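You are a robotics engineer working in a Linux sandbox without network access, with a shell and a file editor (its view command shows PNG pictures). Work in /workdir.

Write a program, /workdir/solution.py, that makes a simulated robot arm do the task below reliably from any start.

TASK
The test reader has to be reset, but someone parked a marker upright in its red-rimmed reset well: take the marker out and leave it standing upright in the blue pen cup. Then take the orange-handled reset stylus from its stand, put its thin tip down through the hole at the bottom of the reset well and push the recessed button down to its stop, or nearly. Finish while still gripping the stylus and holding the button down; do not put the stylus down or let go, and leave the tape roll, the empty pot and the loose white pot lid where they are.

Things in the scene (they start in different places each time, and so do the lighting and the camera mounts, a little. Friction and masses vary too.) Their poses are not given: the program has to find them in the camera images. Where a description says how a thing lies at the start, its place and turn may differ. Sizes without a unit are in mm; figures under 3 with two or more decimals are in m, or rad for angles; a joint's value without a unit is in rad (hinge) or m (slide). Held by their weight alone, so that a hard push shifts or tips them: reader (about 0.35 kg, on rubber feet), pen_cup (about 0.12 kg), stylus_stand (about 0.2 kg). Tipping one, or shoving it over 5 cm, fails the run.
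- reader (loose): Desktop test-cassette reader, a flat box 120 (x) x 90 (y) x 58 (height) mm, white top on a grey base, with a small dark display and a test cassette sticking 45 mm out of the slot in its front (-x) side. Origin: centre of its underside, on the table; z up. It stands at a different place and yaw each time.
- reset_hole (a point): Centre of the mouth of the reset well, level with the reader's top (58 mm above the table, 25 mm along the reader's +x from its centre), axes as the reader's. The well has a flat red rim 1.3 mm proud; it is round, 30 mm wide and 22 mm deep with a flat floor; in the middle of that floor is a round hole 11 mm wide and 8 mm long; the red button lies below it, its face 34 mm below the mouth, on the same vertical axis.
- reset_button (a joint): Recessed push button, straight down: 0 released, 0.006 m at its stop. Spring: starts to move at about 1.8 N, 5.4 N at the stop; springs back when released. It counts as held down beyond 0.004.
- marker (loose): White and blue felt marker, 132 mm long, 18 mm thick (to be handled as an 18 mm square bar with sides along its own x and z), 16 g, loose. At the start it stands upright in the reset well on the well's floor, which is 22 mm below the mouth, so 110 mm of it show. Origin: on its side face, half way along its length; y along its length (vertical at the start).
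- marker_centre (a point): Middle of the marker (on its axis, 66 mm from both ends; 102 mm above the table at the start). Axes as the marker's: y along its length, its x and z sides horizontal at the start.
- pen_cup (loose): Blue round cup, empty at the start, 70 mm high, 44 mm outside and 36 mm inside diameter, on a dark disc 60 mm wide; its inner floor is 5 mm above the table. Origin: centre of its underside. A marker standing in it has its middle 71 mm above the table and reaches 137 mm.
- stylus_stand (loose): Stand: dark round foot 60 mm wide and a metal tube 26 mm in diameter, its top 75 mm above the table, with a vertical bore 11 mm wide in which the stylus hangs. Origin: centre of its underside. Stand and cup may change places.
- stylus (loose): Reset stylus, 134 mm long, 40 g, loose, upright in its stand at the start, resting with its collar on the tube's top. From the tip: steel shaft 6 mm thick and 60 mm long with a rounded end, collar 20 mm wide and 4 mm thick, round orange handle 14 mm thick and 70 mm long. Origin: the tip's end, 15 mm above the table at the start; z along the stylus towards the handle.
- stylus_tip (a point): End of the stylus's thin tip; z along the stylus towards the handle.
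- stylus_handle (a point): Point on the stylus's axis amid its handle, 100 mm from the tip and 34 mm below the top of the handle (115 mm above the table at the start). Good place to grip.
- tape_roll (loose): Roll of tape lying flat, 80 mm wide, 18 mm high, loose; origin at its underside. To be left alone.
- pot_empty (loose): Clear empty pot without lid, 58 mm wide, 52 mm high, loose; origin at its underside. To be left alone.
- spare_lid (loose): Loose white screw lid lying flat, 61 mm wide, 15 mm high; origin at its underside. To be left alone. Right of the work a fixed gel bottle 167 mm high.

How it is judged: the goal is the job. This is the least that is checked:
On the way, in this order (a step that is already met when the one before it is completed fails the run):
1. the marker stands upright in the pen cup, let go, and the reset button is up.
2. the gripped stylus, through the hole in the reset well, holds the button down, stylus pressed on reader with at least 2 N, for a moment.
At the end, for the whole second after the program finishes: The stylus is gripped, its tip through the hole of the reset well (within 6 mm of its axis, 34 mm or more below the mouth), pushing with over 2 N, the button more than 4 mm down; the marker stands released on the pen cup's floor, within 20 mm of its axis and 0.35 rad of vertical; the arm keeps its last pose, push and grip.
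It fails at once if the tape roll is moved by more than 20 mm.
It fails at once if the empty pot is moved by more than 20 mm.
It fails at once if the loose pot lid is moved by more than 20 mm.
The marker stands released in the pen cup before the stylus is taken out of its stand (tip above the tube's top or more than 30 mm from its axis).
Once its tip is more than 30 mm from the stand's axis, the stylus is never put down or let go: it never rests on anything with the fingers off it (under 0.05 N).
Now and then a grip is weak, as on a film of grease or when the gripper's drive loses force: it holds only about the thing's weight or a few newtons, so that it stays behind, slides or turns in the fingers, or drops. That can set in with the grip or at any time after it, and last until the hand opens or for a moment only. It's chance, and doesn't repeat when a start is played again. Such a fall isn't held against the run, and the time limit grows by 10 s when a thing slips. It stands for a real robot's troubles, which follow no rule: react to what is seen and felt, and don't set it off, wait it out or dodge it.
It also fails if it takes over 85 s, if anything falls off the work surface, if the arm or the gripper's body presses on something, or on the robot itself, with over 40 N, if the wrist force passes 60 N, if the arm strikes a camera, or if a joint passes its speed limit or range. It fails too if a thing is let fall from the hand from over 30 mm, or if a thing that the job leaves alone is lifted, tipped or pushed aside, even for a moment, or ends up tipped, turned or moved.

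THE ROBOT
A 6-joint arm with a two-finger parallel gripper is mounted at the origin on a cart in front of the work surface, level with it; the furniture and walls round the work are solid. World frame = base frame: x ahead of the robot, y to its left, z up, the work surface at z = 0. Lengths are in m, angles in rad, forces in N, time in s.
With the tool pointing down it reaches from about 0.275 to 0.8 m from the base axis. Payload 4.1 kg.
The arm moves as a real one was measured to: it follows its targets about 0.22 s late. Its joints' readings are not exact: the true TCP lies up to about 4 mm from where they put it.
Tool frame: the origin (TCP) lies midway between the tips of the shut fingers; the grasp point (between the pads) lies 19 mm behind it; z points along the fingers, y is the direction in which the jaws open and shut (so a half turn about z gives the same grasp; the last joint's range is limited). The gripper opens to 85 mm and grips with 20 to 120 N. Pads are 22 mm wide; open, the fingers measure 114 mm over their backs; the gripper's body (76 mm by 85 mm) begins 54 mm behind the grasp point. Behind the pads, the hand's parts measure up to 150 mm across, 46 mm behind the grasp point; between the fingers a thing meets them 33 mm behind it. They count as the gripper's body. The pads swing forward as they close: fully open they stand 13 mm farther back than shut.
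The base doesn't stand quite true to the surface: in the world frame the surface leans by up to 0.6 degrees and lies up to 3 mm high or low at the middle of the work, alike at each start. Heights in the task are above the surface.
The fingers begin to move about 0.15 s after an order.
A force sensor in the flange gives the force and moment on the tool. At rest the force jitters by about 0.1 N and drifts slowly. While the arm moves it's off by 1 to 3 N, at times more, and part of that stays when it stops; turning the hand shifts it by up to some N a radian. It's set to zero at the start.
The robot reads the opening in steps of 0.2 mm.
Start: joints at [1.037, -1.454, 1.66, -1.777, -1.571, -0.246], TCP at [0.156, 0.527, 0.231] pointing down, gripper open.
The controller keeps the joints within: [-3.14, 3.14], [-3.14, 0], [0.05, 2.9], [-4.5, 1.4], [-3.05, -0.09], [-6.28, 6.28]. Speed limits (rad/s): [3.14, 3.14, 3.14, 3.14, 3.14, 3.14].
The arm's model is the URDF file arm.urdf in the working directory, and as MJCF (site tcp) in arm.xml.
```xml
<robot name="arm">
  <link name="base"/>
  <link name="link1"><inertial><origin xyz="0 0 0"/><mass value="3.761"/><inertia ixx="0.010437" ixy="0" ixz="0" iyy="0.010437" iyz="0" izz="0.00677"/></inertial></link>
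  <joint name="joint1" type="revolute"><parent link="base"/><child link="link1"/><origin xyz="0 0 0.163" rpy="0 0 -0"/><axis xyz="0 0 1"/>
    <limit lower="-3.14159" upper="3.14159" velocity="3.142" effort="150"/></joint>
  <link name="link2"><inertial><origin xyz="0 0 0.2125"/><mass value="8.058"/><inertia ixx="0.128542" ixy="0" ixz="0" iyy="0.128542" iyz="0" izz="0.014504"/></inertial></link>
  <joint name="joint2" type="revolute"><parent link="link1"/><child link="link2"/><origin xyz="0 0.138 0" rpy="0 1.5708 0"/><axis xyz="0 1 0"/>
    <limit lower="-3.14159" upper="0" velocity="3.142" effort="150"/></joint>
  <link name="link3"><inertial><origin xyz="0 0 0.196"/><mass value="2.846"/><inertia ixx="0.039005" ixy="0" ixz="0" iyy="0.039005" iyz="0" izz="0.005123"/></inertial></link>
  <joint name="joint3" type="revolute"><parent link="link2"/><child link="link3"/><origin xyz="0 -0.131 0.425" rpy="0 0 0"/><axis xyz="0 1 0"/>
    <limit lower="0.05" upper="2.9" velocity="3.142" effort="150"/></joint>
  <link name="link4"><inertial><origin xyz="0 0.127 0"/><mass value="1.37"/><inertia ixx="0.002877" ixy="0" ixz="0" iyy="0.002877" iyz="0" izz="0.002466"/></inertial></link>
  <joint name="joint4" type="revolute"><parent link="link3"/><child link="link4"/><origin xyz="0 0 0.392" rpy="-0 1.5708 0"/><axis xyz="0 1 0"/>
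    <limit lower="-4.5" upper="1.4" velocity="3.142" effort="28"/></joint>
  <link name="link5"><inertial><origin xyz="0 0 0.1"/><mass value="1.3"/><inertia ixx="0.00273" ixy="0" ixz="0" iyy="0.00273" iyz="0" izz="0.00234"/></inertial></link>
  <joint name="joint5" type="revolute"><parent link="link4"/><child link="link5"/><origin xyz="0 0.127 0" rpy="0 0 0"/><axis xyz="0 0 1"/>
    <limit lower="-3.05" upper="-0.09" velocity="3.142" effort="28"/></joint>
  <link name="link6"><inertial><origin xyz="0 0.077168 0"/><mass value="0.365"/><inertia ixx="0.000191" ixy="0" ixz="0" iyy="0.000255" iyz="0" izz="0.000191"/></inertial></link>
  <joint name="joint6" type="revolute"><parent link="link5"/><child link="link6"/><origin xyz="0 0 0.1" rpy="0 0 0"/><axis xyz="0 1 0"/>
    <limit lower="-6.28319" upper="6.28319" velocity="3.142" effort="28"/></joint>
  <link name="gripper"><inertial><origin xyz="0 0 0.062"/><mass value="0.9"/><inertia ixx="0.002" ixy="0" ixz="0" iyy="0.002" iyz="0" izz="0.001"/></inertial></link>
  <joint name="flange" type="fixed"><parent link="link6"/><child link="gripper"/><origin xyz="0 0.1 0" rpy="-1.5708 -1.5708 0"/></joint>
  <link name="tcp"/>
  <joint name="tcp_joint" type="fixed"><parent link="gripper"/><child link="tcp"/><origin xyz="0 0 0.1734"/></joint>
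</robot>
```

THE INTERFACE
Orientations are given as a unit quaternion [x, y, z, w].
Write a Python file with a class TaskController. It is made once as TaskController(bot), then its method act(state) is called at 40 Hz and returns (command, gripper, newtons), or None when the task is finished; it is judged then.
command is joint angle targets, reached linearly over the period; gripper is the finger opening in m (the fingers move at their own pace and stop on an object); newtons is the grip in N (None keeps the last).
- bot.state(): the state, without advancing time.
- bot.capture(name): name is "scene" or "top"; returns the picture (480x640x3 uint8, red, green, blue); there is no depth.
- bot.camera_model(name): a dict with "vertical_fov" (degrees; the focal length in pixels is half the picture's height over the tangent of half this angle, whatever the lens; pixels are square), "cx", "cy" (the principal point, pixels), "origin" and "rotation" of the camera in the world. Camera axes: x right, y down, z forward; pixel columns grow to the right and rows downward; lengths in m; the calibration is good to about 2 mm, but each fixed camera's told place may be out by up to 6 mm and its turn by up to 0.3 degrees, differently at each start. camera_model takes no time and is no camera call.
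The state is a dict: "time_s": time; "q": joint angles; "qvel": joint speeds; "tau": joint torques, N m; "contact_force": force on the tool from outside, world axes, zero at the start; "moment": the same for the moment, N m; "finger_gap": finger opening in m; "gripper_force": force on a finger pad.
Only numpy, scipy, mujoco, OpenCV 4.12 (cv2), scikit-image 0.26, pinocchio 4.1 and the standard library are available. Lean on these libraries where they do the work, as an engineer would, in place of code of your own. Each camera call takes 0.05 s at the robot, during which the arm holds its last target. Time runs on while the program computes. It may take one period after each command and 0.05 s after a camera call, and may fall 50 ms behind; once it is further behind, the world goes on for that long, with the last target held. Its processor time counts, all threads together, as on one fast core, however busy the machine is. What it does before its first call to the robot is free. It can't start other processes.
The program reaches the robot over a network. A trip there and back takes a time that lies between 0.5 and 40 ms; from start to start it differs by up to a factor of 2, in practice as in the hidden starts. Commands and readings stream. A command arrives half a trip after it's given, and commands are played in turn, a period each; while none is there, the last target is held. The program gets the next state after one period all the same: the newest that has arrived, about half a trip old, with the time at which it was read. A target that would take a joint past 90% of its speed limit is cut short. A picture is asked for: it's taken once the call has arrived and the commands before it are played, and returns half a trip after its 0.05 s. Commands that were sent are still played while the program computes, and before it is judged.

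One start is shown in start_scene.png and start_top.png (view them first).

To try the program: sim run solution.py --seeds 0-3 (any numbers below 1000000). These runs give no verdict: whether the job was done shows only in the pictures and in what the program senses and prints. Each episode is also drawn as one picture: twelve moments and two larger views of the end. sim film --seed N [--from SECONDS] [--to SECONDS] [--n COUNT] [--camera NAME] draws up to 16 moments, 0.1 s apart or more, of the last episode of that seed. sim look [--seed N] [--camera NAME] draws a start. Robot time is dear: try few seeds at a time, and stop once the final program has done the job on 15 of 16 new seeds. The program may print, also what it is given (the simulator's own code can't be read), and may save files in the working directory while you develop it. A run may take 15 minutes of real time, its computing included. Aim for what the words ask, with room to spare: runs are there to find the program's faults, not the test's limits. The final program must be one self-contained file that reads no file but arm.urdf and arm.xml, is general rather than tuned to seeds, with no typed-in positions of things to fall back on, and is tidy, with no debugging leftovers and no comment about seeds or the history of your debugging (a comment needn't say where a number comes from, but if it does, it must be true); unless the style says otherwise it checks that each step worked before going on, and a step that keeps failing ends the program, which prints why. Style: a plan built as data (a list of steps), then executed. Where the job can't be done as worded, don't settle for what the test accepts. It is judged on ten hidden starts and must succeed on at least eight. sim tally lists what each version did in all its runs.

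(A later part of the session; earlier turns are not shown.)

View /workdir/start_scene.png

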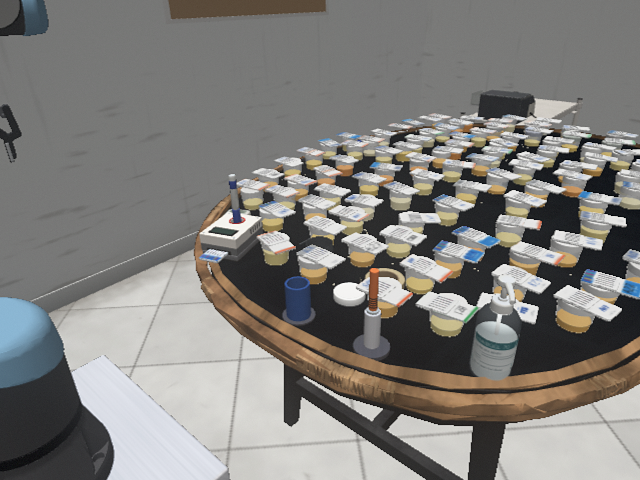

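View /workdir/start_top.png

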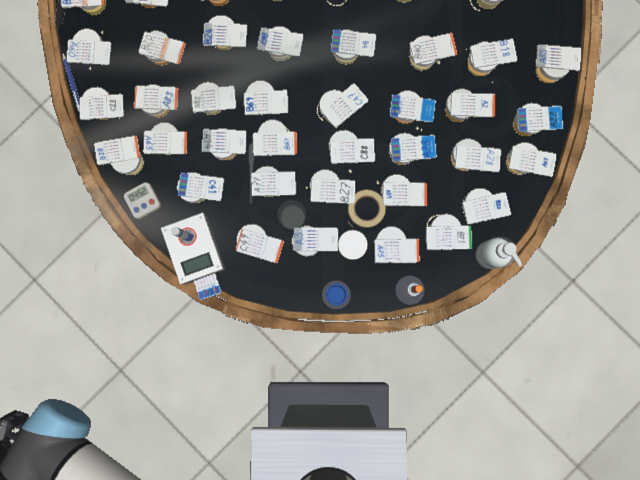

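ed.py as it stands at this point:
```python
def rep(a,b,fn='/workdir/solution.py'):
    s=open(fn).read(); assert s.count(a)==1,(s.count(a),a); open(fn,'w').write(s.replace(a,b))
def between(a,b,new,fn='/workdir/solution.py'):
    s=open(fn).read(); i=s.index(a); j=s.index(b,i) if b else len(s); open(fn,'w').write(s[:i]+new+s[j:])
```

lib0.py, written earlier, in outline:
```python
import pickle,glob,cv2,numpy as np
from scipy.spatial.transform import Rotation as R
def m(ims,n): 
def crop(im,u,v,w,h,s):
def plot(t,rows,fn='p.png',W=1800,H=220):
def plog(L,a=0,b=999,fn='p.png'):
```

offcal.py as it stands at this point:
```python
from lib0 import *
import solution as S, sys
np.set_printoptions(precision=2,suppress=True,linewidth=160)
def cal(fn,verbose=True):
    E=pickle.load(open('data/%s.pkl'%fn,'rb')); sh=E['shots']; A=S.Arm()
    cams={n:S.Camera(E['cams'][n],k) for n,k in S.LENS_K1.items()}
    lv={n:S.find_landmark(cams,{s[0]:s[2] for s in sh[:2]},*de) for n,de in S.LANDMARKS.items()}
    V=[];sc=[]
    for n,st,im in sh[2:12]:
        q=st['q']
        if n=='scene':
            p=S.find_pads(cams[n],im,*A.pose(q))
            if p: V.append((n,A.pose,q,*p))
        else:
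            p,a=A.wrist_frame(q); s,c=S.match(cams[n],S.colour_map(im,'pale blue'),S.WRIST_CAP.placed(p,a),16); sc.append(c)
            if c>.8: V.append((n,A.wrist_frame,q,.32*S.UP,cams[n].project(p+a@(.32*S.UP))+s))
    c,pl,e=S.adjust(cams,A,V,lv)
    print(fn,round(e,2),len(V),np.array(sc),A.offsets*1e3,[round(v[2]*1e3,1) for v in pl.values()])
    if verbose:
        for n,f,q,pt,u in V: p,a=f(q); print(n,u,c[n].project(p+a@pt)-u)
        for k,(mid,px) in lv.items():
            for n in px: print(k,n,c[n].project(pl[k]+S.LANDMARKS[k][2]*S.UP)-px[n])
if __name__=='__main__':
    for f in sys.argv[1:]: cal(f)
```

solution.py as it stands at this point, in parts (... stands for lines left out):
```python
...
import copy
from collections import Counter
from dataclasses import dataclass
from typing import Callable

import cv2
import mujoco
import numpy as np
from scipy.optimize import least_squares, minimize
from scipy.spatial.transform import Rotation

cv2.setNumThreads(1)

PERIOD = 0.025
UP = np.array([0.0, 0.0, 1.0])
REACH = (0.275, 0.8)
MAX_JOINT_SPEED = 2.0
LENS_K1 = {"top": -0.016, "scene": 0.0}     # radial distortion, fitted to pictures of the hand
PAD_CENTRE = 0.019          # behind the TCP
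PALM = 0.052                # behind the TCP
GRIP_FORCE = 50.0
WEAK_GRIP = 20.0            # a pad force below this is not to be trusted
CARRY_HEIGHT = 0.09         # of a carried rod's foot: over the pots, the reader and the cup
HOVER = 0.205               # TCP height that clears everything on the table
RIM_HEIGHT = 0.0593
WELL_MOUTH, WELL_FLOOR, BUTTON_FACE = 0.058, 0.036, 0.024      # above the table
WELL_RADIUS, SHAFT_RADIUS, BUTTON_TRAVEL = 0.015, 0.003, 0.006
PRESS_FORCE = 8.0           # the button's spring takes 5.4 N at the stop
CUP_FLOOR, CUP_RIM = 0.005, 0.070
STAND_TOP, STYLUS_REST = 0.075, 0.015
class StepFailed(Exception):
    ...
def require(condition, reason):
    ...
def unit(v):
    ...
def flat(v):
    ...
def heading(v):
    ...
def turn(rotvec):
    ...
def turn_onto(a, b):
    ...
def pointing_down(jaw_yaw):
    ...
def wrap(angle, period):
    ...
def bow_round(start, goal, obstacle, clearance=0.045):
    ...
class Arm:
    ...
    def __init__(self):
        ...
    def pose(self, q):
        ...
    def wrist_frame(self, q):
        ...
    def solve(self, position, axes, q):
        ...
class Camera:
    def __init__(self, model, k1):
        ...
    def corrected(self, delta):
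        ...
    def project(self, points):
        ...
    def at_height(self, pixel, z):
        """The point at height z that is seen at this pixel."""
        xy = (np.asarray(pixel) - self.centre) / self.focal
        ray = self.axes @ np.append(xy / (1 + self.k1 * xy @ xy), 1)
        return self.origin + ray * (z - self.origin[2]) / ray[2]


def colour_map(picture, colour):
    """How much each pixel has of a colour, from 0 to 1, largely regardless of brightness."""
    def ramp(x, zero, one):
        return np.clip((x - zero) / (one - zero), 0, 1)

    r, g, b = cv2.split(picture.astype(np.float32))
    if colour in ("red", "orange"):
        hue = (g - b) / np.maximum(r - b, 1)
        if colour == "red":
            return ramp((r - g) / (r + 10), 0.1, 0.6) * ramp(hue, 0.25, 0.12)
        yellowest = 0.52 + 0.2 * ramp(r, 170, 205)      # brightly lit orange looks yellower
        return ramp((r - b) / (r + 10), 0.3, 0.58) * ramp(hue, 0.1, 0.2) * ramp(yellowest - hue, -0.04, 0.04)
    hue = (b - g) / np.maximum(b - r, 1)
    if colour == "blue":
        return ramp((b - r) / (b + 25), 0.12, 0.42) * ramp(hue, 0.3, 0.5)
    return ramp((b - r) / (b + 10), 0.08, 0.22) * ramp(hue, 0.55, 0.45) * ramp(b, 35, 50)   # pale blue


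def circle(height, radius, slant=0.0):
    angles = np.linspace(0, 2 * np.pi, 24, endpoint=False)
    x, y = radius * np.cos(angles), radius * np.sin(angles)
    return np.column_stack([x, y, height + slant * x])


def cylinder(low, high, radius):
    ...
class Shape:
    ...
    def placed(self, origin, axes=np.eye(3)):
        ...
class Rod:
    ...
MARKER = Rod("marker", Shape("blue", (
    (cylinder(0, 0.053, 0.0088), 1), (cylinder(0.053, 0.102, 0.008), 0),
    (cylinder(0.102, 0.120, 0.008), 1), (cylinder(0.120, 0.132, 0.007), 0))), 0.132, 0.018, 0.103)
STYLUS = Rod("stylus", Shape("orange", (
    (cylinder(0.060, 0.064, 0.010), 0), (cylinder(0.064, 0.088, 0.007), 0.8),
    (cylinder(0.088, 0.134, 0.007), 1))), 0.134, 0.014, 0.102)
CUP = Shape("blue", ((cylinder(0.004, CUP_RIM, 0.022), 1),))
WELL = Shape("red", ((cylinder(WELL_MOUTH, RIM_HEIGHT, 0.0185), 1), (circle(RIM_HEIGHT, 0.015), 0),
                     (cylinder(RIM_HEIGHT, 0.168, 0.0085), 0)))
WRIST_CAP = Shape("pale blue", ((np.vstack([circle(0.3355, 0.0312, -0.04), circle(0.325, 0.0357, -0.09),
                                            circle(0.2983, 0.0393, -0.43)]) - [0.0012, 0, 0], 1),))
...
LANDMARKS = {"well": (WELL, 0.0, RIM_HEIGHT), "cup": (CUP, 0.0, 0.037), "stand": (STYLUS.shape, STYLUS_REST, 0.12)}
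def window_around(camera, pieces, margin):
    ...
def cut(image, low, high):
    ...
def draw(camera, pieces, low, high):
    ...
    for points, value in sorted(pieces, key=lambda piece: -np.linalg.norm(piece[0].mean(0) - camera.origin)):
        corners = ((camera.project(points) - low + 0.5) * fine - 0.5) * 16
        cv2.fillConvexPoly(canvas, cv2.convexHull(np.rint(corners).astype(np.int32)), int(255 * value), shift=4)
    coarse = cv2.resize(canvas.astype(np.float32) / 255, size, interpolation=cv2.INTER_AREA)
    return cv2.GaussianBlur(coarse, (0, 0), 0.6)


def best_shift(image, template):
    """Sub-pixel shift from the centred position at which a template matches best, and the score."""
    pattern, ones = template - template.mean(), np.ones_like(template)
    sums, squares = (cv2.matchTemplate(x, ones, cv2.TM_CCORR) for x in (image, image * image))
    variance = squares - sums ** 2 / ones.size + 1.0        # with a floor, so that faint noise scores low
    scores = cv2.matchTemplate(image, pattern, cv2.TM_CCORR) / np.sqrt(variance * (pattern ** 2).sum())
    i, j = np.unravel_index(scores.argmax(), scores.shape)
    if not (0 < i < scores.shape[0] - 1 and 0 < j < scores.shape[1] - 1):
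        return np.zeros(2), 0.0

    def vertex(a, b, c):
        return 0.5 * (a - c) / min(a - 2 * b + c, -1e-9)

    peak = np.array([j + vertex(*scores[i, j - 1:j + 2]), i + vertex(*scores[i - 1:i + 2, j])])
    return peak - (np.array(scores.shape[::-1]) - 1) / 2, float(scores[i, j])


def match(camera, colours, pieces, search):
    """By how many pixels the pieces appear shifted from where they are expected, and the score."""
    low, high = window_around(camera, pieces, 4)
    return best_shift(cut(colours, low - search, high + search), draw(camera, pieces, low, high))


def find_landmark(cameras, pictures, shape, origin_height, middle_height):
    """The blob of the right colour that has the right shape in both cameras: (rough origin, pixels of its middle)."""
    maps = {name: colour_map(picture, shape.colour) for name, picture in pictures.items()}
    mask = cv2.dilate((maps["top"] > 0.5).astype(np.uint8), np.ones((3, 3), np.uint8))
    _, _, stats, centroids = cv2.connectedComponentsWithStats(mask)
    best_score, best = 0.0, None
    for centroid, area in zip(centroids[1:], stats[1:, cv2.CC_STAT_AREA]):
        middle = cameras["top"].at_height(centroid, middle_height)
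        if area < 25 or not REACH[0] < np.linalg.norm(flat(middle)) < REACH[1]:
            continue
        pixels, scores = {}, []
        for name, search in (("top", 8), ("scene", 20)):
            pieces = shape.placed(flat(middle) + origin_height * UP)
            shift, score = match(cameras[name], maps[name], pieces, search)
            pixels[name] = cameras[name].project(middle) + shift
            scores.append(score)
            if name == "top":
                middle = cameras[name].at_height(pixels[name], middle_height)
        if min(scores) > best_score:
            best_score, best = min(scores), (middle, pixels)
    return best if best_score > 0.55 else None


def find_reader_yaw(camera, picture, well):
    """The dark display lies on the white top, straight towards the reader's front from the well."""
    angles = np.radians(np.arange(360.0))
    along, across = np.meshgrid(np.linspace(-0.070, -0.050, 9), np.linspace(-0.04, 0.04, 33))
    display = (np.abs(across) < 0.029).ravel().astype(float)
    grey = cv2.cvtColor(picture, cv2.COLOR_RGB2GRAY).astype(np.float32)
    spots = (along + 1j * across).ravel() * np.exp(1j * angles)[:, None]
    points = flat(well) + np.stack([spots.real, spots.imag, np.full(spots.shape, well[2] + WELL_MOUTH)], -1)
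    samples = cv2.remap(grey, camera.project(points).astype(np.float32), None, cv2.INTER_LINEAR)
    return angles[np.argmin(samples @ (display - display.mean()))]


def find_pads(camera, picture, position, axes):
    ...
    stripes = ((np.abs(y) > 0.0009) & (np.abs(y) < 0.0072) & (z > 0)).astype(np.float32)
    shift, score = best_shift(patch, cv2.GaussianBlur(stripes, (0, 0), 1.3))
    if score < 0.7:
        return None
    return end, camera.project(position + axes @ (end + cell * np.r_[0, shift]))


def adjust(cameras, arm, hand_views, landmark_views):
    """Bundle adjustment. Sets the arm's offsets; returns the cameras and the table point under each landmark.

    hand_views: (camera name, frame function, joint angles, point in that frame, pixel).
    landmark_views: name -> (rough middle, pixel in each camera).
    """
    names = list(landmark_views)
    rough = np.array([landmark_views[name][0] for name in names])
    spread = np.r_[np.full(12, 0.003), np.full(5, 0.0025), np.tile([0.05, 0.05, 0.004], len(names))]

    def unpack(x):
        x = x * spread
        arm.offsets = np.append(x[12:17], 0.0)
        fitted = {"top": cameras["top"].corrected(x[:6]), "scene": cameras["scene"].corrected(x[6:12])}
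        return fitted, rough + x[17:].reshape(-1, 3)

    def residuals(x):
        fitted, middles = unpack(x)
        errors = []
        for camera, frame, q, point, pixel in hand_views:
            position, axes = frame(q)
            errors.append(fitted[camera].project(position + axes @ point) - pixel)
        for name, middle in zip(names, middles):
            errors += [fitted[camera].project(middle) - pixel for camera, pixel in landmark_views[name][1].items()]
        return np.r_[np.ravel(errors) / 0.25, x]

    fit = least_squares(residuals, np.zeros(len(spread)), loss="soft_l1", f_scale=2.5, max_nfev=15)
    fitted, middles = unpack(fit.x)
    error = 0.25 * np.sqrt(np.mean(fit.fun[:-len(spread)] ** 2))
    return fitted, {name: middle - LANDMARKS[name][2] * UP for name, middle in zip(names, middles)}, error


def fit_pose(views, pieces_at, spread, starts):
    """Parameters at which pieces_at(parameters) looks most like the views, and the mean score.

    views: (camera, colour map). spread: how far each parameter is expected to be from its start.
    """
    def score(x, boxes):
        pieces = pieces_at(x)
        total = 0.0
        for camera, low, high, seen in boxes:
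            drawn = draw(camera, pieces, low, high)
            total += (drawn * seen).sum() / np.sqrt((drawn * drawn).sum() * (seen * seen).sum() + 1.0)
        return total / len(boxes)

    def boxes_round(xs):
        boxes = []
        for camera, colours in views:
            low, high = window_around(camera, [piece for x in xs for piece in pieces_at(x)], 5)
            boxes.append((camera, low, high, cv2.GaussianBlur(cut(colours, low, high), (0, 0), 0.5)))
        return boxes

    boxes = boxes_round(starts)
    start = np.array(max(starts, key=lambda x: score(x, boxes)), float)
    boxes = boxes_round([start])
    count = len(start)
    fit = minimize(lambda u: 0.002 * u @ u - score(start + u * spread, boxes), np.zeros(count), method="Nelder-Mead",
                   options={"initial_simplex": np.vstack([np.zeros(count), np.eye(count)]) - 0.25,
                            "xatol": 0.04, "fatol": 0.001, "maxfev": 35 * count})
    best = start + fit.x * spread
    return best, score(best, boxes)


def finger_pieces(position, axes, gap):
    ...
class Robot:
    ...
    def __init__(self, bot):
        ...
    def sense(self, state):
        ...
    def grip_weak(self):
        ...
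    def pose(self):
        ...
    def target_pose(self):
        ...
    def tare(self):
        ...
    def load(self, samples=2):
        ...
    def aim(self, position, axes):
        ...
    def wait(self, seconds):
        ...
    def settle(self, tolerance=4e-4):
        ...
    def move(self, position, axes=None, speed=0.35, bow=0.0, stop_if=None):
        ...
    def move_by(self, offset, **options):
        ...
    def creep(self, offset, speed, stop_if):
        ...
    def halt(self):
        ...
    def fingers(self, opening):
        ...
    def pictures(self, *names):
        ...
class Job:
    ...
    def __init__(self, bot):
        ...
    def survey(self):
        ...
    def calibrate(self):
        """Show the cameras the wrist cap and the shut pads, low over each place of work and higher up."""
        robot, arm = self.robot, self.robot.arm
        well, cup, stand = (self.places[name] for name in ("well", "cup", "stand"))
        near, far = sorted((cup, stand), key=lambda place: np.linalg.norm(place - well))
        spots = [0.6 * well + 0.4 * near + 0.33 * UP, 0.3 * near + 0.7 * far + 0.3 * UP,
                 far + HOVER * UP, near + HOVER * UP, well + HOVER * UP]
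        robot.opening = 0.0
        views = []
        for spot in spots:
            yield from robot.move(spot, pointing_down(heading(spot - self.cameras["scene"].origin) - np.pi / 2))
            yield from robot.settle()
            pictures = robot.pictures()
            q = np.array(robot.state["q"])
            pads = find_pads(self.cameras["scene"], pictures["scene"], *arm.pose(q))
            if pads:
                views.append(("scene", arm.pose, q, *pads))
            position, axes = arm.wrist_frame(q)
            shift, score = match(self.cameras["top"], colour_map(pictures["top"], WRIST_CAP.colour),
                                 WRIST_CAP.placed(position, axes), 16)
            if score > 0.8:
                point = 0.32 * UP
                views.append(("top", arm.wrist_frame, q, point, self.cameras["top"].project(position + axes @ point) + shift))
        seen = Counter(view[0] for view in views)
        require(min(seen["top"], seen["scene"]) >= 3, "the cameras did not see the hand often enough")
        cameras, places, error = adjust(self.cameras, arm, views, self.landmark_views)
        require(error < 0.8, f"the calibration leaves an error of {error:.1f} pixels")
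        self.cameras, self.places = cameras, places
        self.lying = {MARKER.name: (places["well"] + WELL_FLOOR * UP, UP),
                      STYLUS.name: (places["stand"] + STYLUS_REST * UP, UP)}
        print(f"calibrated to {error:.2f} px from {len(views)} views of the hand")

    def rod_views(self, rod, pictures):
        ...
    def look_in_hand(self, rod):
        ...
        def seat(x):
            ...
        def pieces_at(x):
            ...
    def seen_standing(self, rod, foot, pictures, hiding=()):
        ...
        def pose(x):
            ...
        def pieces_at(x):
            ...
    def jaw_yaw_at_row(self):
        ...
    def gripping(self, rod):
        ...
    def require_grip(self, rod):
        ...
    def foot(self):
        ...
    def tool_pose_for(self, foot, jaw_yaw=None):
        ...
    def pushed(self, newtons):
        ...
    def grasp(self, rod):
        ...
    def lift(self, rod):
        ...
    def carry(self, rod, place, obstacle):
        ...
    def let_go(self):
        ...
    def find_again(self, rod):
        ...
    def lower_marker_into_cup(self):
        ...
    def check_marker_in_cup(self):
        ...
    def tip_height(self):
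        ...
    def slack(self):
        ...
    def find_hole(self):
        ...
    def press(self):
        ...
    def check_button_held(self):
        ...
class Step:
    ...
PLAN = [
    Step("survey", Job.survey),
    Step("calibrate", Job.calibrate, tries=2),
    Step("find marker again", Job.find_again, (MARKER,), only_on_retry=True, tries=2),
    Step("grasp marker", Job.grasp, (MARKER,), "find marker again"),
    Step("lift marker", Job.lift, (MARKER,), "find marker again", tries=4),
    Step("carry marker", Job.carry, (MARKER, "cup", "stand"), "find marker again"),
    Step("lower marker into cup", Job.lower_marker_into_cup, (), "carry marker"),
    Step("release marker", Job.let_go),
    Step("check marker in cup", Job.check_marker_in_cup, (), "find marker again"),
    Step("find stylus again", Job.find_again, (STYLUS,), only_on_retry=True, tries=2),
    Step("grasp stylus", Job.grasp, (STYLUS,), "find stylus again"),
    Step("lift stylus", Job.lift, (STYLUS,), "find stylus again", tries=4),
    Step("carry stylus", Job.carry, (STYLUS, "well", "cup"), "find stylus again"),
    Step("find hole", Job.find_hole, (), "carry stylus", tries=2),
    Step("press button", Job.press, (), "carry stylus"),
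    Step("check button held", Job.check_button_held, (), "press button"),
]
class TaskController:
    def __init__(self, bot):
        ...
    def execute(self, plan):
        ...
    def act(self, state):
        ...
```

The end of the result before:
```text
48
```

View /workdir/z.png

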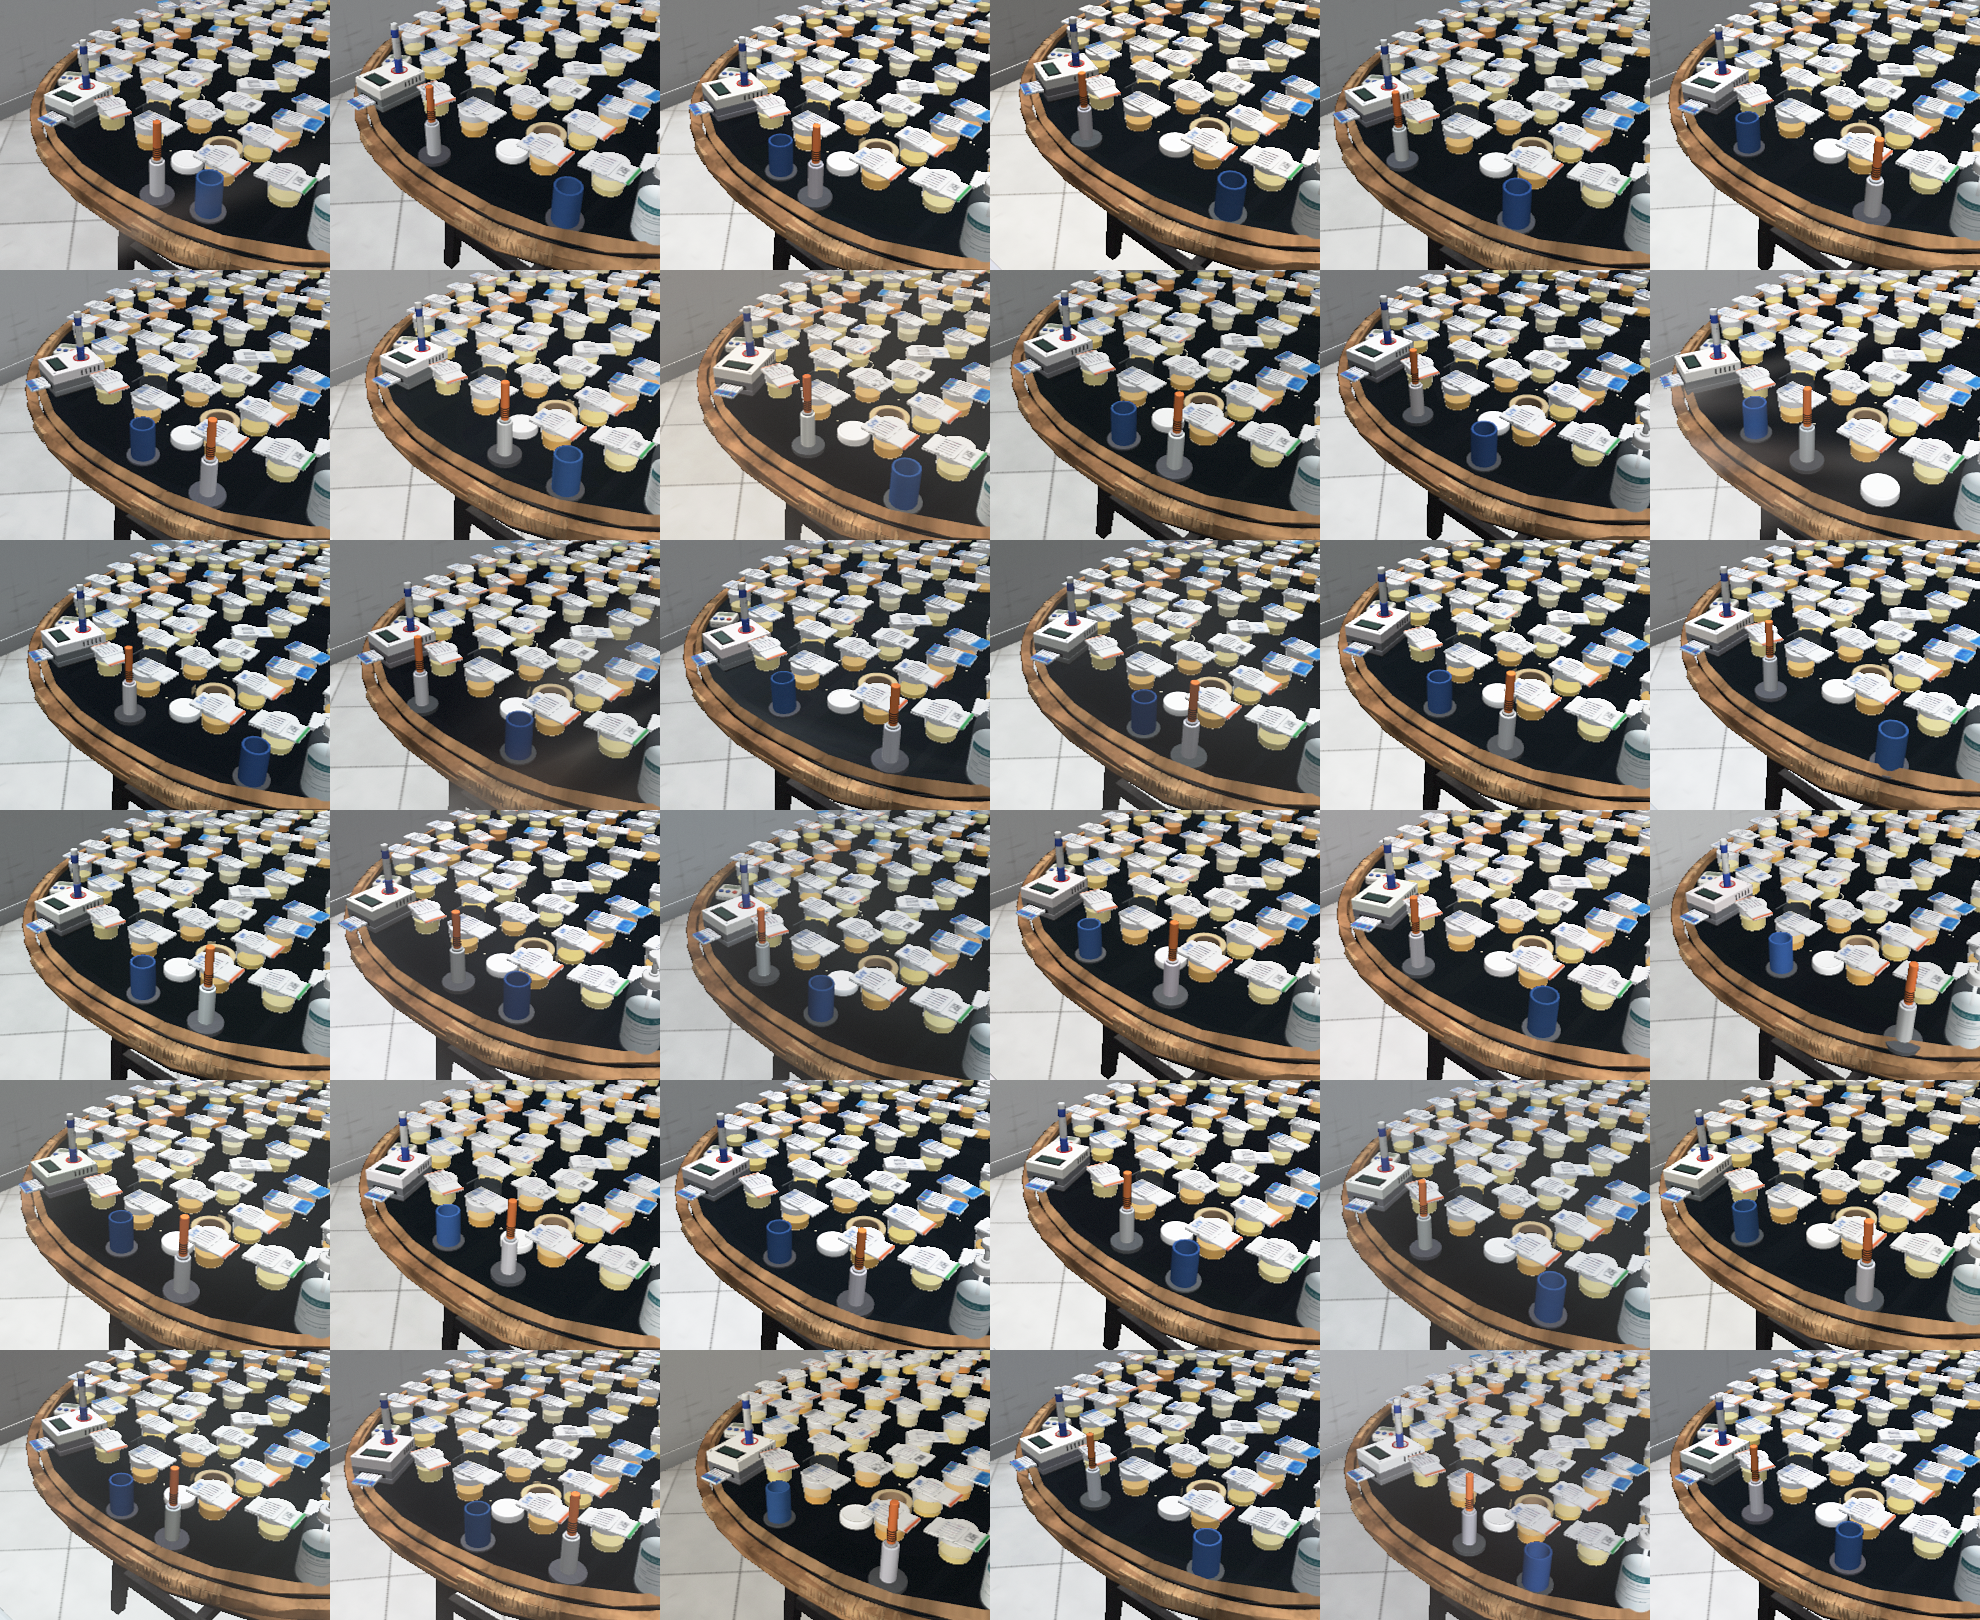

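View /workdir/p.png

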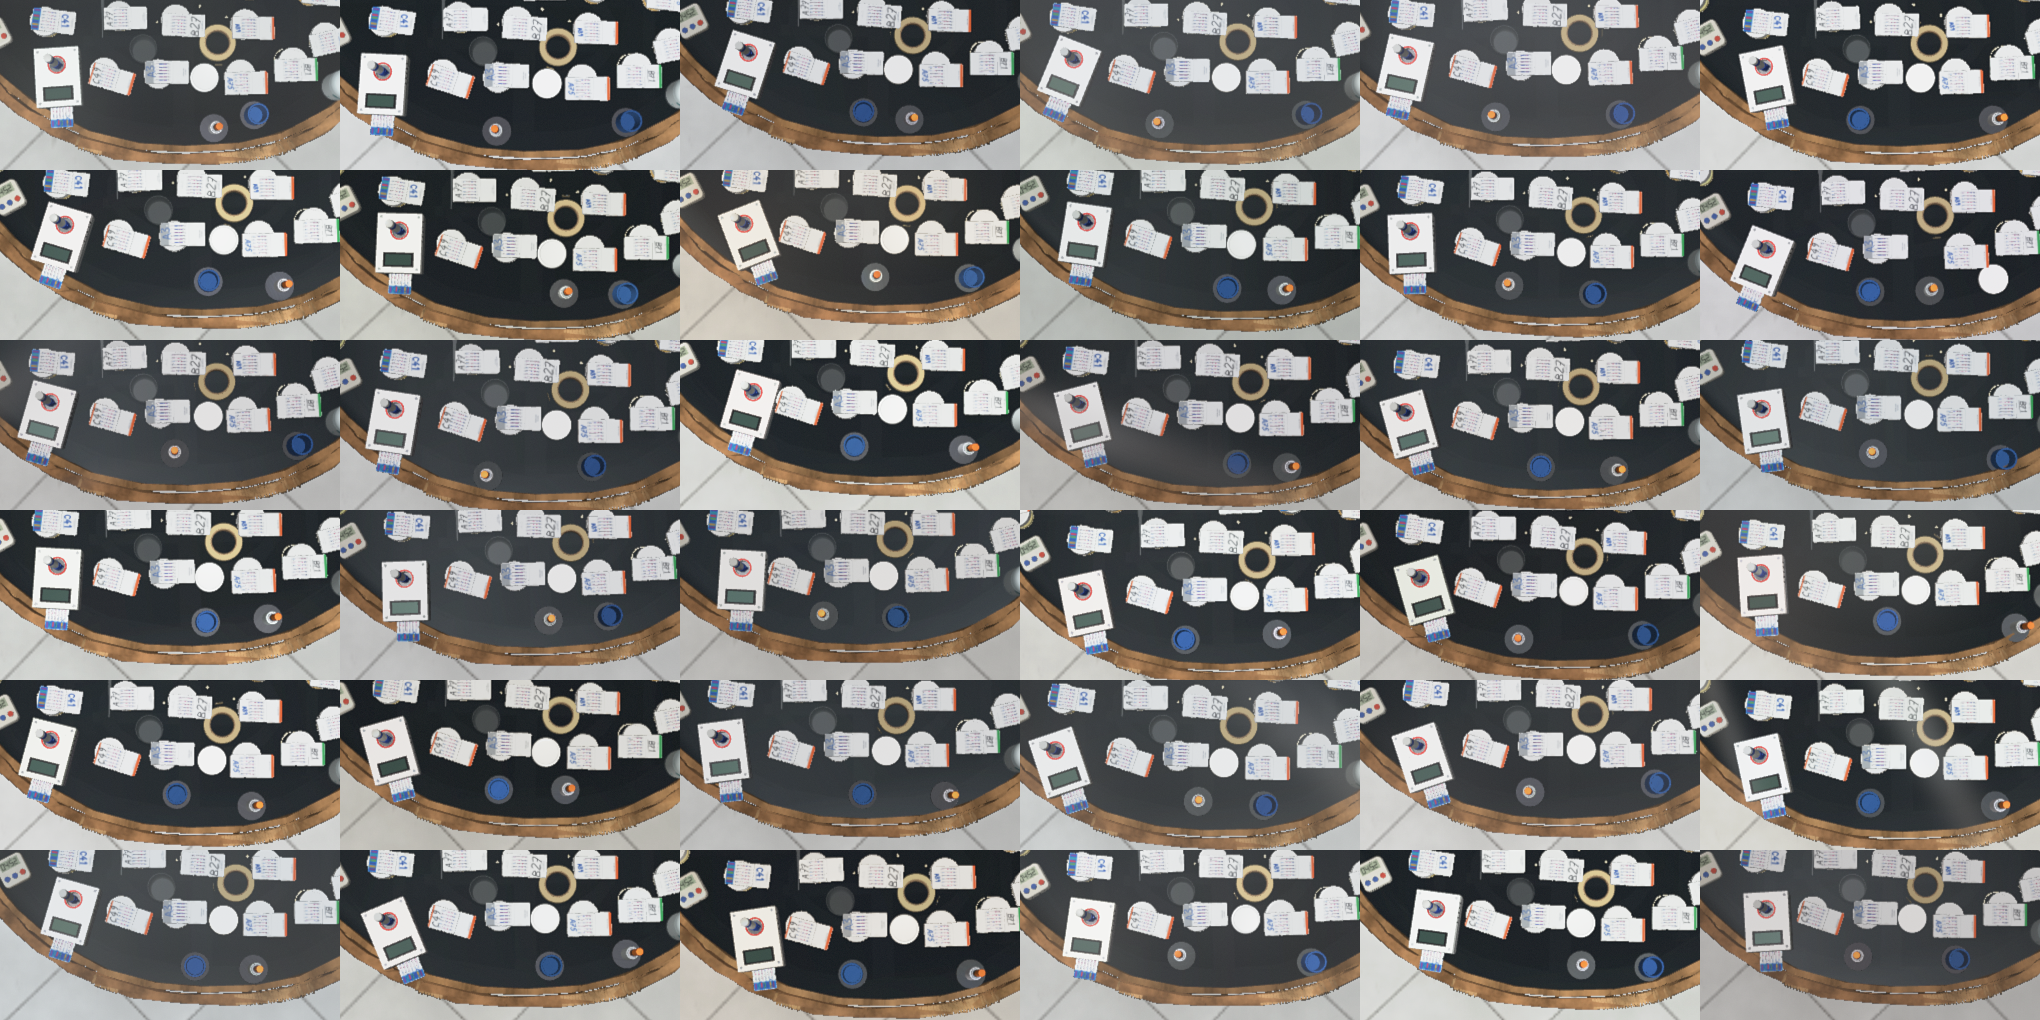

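```bash
cd /workdir; python3 - <<'E'
from ed import *
between('def colour_map','def circle','''def ramp(x, zero, one):
    return np.clip((x - zero) / (one - zero), 0, 1)


def colour_map(picture, colour):
    """How much each pixel has of a colour, from 0 to 1. It goes by channel differences, which survive glare."""
    r, g, b = cv2.split(picture.astype(np.float32))
    if colour in ("red", "orange"):
        hue = (g - b) / np.maximum(r - b, 1)
        if colour == "red":
            return ramp((r - g) / (r + 10), 0.1, 0.6) * ramp(hue, 0.25, 0.12)
        yellowest = 0.47 + 0.25 * ramp(r, 185, 212)      # brightly lit orange looks yellower
        return ramp((r - b) / (r + 40), 0.12, 0.3) * ramp(hue, 0.08, 0.16) * ramp(yellowest - hue, -0.04, 0.04)
    hue = (b - g) / np.maximum(b - r, 1)
    if colour == "blue":
        return ramp((b - r) / (b + 100), 0.08, 0.2) * ramp(hue, 0.3, 0.5)
    return ramp((b - r) / (b + 10), 0.08, 0.22) * ramp(hue, 0.55, 0.45) * ramp(b, 35, 50)   # pale blue


''')
between('def best_shift','    i, j = np.unravel','''def correlate(image, template):
    """Normalised correlation, with a floor under the image's variance so that faint noise scores low."""
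    pattern, ones = template - template.mean(), np.ones_like(template)
    sums, squares = (cv2.matchTemplate(x, ones, cv2.TM_CCORR) for x in (image, image * image))
    variance = squares - sums ** 2 / ones.size + 1.0
    return cv2.matchTemplate(image, pattern, cv2.TM_CCORR) / np.sqrt(variance * (pattern ** 2).sum())


def best_shift(image, template):
    """Sub-pixel shift from the centred position at which a template matches best, and the score."""
    scores = correlate(image, template)
''')
between('def find_landmark','def find_reader_yaw','''def within_reach(point):
    return REACH[0] < np.linalg.norm(flat(point)) < REACH[1]


def find_landmark(cameras, pictures, shape, origin_height, middle_height):
    """The place where both cameras see the shape best: (its rough middle, that point's pixels), or None."""
    maps = {name: colour_map(picture, shape.colour) for name, picture in pictures.items()}
    top = cameras["top"]
    pieces = shape.placed(flat(top.origin) + origin_height * UP)
    low, high = window_around(top, pieces, 4)
    scores = correlate(maps["top"], draw(top, pieces, low, high))
    peaks = peak_local_max(scores, min_distance=5, threshold_abs=0.3)[:, ::-1] + top.project(flat(top.origin)) - low
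    candidates = [middle for middle in (top.at_height(peak, middle_height) for peak in peaks) if within_reach(middle)]
    best_score, best = 0.6, None
    for middle in candidates[:20]:
        pixels, total = {}, 0.0
        for name, search in (("top", 6), ("scene", 20)):
            shift, score = match(cameras[name], maps[name], shape.placed(flat(middle) + origin_height * UP), search)
            pixels[name] = cameras[name].project(middle) + shift
            middle = top.at_height(pixels["top"], middle_height)
            total += score / 2
        if total > best_score:
            best_score, best = total, (middle, pixels)
    return best


''')
rep("from scipy.spatial.transform import Rotation\n","from scipy.spatial.transform import Rotation\nfrom skimage.feature import peak_local_max\n")
between('def adjust','def fit_pose','''def adjust(cameras, arm, hand_views, landmark_views):
    """Bundle adjustment of the cameras, the joint offsets, the table's plane and the landmarks on it.

    hand_views: (camera name, frame function, joint angles, point in that frame, pixel).
    landmark_views: name -> (rough middle, pixel in each camera).
    Up to two views that disagree with the rest are left out. Sets the arm's offsets, and returns the cameras,
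    the table point under each landmark and the misfit, which is about 1 or less if all agrees.
    """
    pixel_noise = 0.25
    names = list(landmark_views)
    rough = np.array([flat(landmark_views[name][0]) for name in names])
    spread = np.r_[np.full(12, 0.003), np.full(5, 0.0025), 0.005, 0.005, 0.004, np.full(2 * len(names), 0.05)]

    def unpack(x):
        x = x * spread
        arm.offsets = np.append(x[12:17], 0.0)
        fitted = {"top": cameras["top"].corrected(x[:6]), "scene": cameras["scene"].corrected(x[6:12])}
        heights = (rough - rough.mean(0))[:, :2] @ x[17:19] + x[19]
        return fitted, dict(zip(names, rough + np.column_stack([x[20:].reshape(-1, 2), heights])))

    def pixel_errors(x):
        fitted, places = unpack(x)
        errors = []
        for camera, frame, q, point, pixel in hand_views:
            position, axes = frame(q)
            errors.append(fitted[camera].project(position + axes @ point) - pixel)
        for name in names:
            for camera, pixel in landmark_views[name][1].items():
                errors.append(fitted[camera].project(places[name] + LANDMARKS[name][2] * UP) - pixel)
        return np.array(errors) / pixel_noise

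    def solve(used, start):
        fit = least_squares(lambda x: np.r_[pixel_errors(x)[used].ravel(), x], start, method="lm", ftol=1e-3)
        return fit.cost / len(used), used, fit.x

    misfit, used, x = solve(list(range(len(hand_views) + 2 * len(names))), np.zeros(len(spread)))
    for _ in range(2):
        if misfit > 1.5:
            misfit, used, x = min((solve([i for i in used if i != out], x) for out in used), key=lambda fit: fit[0])
    return (*unpack(x), misfit)


''')
rep('''cameras, places, error = adjust(self.cameras, arm, views, self.landmark_views)
        require(error < 0.8, f"the calibration leaves an error of {error:.1f} pixels")''','''cameras, places, misfit = adjust(self.cameras, arm, views, self.landmark_views)
        require(misfit < 4, f"the views do not agree (misfit {misfit:.1f})")''')
rep('calibrated to {error:.2f} px from {len(views)} views of the hand','calibrated from {len(views)} views of the hand, misfit {misfit:.2f}')
E
cat > offdet.py <<'E'
from lib0 import *
import solution as S, time
sets=[({n:d[n+'_m'] for n in('top','scene')},{n:d[n] for n in('top','scene')}) for d in D]
for f in sorted(glob.glob('data/s*')):
    E=pickle.load(open(f,'rb')); sets.append((E['cams'],{s[0]:s[2] for s in E['shots'][:2]}))
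for i,(cm,pic) in enumerate(sets):
    cams={n:S.Camera(cm[n],k) for n,k in S.LENS_K1.items()}; t=time.time(); o=[]; lv={}
    for n,de in S.LANDMARKS.items():
        v=lv[n]=S.find_landmark(cams,pic,*de)
        sc=[round(S.match(cams[c],S.colour_map(pic[c],de[0].colour),de[0].placed(S.flat(v[0])+de[1]*S.UP),20)[1],2) for c in cams]
        o.append(((v[0][:2]*1e3).round().astype(int).tolist(),sc))
    print(i,o,round(S.adjust(cams,S.Arm(),[],lv)[2],2),round(time.time()-t,2))
E
python3 offdet.py; python3 -c "
import offcal,glob
for f in sorted(glob.glob('data/[rs]0*')): offcal.cal(f[5:-4],False)" | sed 's/np.float64//g'
```

```text
0 [([555, 239], [0.9, 0.8]), ([452, 32], [0.99, 0.98]), ([458, -231], [0.94, 0.89])] 0.21 0.15
1 [([543, 298], [0.9, 0.77]), ([439, 40], [0.99, 0.97]), ([423, -95], [0.94, 0.93])] 0.41 0.15
2 [([545, 243], [0.89, 0.81]), ([442, -51], [0.99, 0.98]), ([453, -214], [0.95, 0.9])] 0.6 0.14
3 [([541, 256], [0.9, 0.79]), ([464, -258], [0.99, 0.97]), ([436, 70], [0.94, 0.93])] 0.32 0.14
4 [([557, 255], [0.9, 0.76]), ([431, 9], [0.99, 0.97]), ([431, -144], [0.93, 0.88])] 0.11 0.14
5 [([558, 270], [0.92, 0.8]), ([433, -77], [0.99, 0.98]), ([450, -205], [0.91, 0.88])] 0.09 0.15
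6 [([548, 248], [0.92, 0.86]), ([441, -25], [0.98, 0.97]), ([440, 67], [0.94, 0.89])] 0.21 0.14
7 [([551, 272], [0.91, 0.82]), ([440, -201], [0.99, 0.97]), ([438, 62], [0.95, 0.89])] 0.41 0.13
8 [([542, 286], [0.91, 0.79]), ([437, -206], [0.99, 0.93]), ([444, 81], [0.93, 0.86])] 0.14 0.14
9 [([553, 281], [0.91, 0.82]), ([465, -240], [0.99, 0.98]), ([445, -61], [0.92, 0.86])] 0.48 0.14
10 [([561, 282], [0.92, 0.82]), ([439, -75], [0.98, 0.97]), ([454, 59], [0.93, 0.89])] 0.2 0.13
11 [([527, 249], [0.9, 0.87]), ([426, 1], [0.99, 0.98]), ([421, -107], [0.95, 0.93])] 0.1 0.14
12 [([549, 246], [0.89, 0.75]), ([445, -164], [0.98, 0.96]), ([419, -79], [0.94, 0.88])] 0.31 0.14
13 [([539, 269], [0.91, 0.81]), ([449, -227], [0.99, 0.98]), ([427, 40], [0.94, 0.86])] 0.12 0.14
14 [([548, 259], [0.91, 0.77]), ([434, 22], [0.98, 0.98]), ([422, -77], [0.95, 0.85])] 0.27 0.14
15 [([555, 245], [0.91, 0.79]), ([449, -234], [0.81, 0.98]), ([428, 74], [0.93, 0.93])] 0.54 0.13
16 [([550, 267], [0.92, 0.79]), ([422, -162], [0.9, 0.98]), ([425, 97], [0.93, 0.93])] 0.56 0.14
17 [([549, 257], [0.9, 0.83]), ([439, 66], [0.99, 0.98]), ([435, -212], [0.93, 0.83])] 0.27 0.14
18 [([550, 262], [0.9, 0.82]), ([437, -24], [0.99, 0.97]), ([427, -171], [0.94, 0.82])] 0.32 0.14
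19 [([551, 258], [0.89, 0.73]), ([436, -203], [0.98, 0.97]), ([436, -81], [0.96, 0.88])] 0.38 0.13
20 [([544, 255], [0.91, 0.8]), ([445, -216], [0.99, 0.97]), ([443, -18], [0.95, 0.85])] 0.39 0.13
21 [([559, 258], [0.91, 0.85]), ([434, -28], [0.99, 0.98]), ([434, -142], [0.95, 0.9])] 0.43 0.13
22 [([556, 276], [0.91, 0.76]), ([437, -105], [0.99, 0.97]), ([452, 72], [0.94, 0.87])] 0.15 0.13
23 [([538, 275], [0.93, 0.8]), ([452, 67], [0.99, 0.98]), ([453, -59], [0.96, 0.87])] 0.41 0.13
24 [([562, 271], [0.9, 0.83]), ([461, -236], [0.99, 0.98]), ([454, 21], [0.94, 0.89])] 0.39 0.13
25 [([550, 264], [0.91, 0.79]), ([445, -136], [0.99, 0.95]), ([423, 78], [0.93, 0.93])] 0.73 0.13
26 [([556, 237], [0.91, 0.86]), ([453, 31], [0.99, 0.98]), ([452, -199], [0.95, 0.87])] 0.45 0.13
27 [([551, 270], [0.91, 0.78]), ([432, -51], [0.97, 0.96]), ([424, -156], [0.94, 0.85])] 0.04 0.13
28 [([544, 292], [0.91, 0.85]), ([435, 16], [0.98, 0.97]), ([429, -139], [0.91, 0.89])] 0.55 0.14
29 [([523, 255], [0.9, 0.83]), ([429, -237], [0.97, 0.92]), ([439, 30], [0.95, 0.87])] 0.77 0.13
30 [([551, 257], [0.9, 0.8]), ([433, -41], [0.98, 0.98]), ([438, -172], [0.95, 0.84])] 0.65 0.15
31 [([539, 274], [0.9, 0.86]), ([452, -142], [0.98, 0.95]), ([448, -18], [0.94, 0.84])] 0.57 0.14
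32 [([547, 242], [0.91, 0.85]), ([441, -71], [0.98, 0.97]), ([449, 80], [0.91, 0.88])] 0.21 0.13
33 [([545, 273], [0.92, 0.84]), ([446, 69], [0.99, 0.98]), ([455, -123], [0.94, 0.82])] 0.83 0.13
34 [([541, 253], [0.9, 0.84]), ([441, -203], [0.98, 0.98]), ([426, 53], [0.95, 0.89])] 0.09 0.14
35 [([566, 264], [0.92, 0.81]), ([466, 9], [0.99, 0.96]), ([447, -262], [0.88, 0.94])] 0.24 0.15
36 [([561, 277], [0.9, 0.77]), ([455, 17], [0.98, 0.98]), ([433, -142], [0.95, 0.92])] 0.44 0.13
37 [([544, 273], [0.92, 0.88]), ([449, 42], [0.99, 0.96]), ([453, -99], [0.94, 0.91])] 0.31 0.12
38 [([550, 273], [0.92, 0.83]), ([436, -11], [0.99, 0.97]), ([431, -184], [0.89, 0.83])] 0.17 0.12
39 [([536, 293], [0.92, 0.86]), ([437, -130], [0.94, 0.98]), ([443, 6], [0.96, 0.86])] 0.21 0.12
40 [([537, 278], [0.92, 0.8]), ([460, -208], [0.97, 0.98]), ([444, 53], [0.95, 0.89])] 0.29 0.13
41 [([540, 269], [0.9, 0.78]), ([444, 49], [0.99, 0.97]), ([437, -211], [0.94, 0.82])] 0.43 0.13
42 [([554, 254], [0.9, 0.7]), ([423, 3], [0.99, 0.96]), ([420, -121], [0.94, 0.93])] 0.19 0.13
43 [([526, 264], [0.92, 0.84]), ([432, -59], [0.99, 0.97]), ([455, -220], [0.94, 0.88])] 0.41 0.14
44 [([537, 239], [0.93, 0.86]), ([438, 47], [0.98, 0.96]), ([433, -197], [0.95, 0.81])] 0.31 0.14
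45 [([544, 264], [0.85, 0.76]), ([440, -189], [0.98, 0.97]), ([462, 83], [0.93, 0.88])] 0.41 0.14
46 [([543, 250], [0.89, 0.83]), ([434, -195], [0.99, 0.97]), ([436, -53], [0.95, 0.77])] 0.29 0.13
47 [([542, 253], [0.9, 0.76]), ([450, -143], [0.92, 0.96]), ([452, 64], [0.94, 0.88])] 0.28 0.13
48 [([541, 280], [0.91, 0.77]), ([430, -166], [0.98, 0.98]), ([427, 89], [0.93, 0.91])] 0.31 0.15
49 [([568, 277], [0.93, 0.77]), ([439, 102], [0.97, 0.97]), ([450, -38], [0.95, 0.9])] 0.27 0.14
r000 0.55 10 [0.98 0.97 0.97 0.96 0.98] [-2.94 -0.78  1.95  2.38  2.09  0.  ] [(-3.3), (-4.4), (-5.0)]
r001 0.99 10 [0.97 0.98 0.97 0.97 0.94] [-4.51 -0.87  1.5   1.18  1.74  0.  ] [(-3.4), (-4.4), (-4.8)]
r002 0.73 10 [0.97 0.97 0.98 0.97 0.97] [-3.72 -1.55  2.06  0.42  2.32  0.  ] [(-4.0), (-5.0), (-5.3)]
r003 0.51 10 [0.96 0.97 0.96 0.97 0.96] [-1.65 -1.46  0.29  2.47  2.14  0.  ] [(-3.4), (-4.3), (-4.0)]
r004 0.91 10 [0.93 0.94 0.94 0.94 0.95] [-3.62 -2.51  2.92  2.29  2.38  0.  ] [(-4.9), (-4.9), (-4.9)]
r005 0.75 10 [0.98 0.98 0.98 0.98 0.97] [-2.74 -0.66  1.23  2.55  3.66  0.  ] [(-3.9), (-5.8), (-4.7)]
r006 0.72 10 [0.97 0.97 0.97 0.96 0.96] [-3.   -1.79  1.98  1.98  1.16  0.  ] [(-4.4), (-6.5), (-5.4)]
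r007 0.59 10 [0.97 0.97 0.99 0.99 0.98] [-4.09 -0.43  1.7   1.96  2.1   0.  ] [(-4.6), (-5.7), (-5.1)]
r008 0.78 10 [0.97 0.99 0.98 0.98 0.98] [-4.82 -0.76  2.19  3.27  2.44  0.  ] [(-5.2), (-6.7), (-6.2)]
r009 0.87 10 [0.93 0.96 0.95 0.95 0.97] [-3.83 -1.19  1.73  0.93  1.72  0.  ] [(-3.8), (-5.4), (-4.9)]
r010 0.6 10 [0.96 0.98 0.97 0.98 0.98] [-4.07 -1.39  1.11  2.77  1.07  0.  ] [(-4.8), (-5.0), (-5.1)]
r011 0.64 10 [0.96 0.97 0.98 0.96 0.98] [-1.32 -1.47  1.67  1.81  2.3   0.  ] [(-3.1), (-5.2), (-4.2)]
s000_7392 0.91 10 [0.98 0.96 0.97 0.96 0.96] [-4.35 -2.2   2.2   3.43  2.29  0.  ] [(-5.0), (-5.8), (-5.5)]
s001_1707 0.6 10 [0.96 0.98 0.97 0.98 0.98] [-4.07 -1.41  1.13  2.78  1.08  0.  ] [(-4.8), (-5.0), (-5.1)]
```

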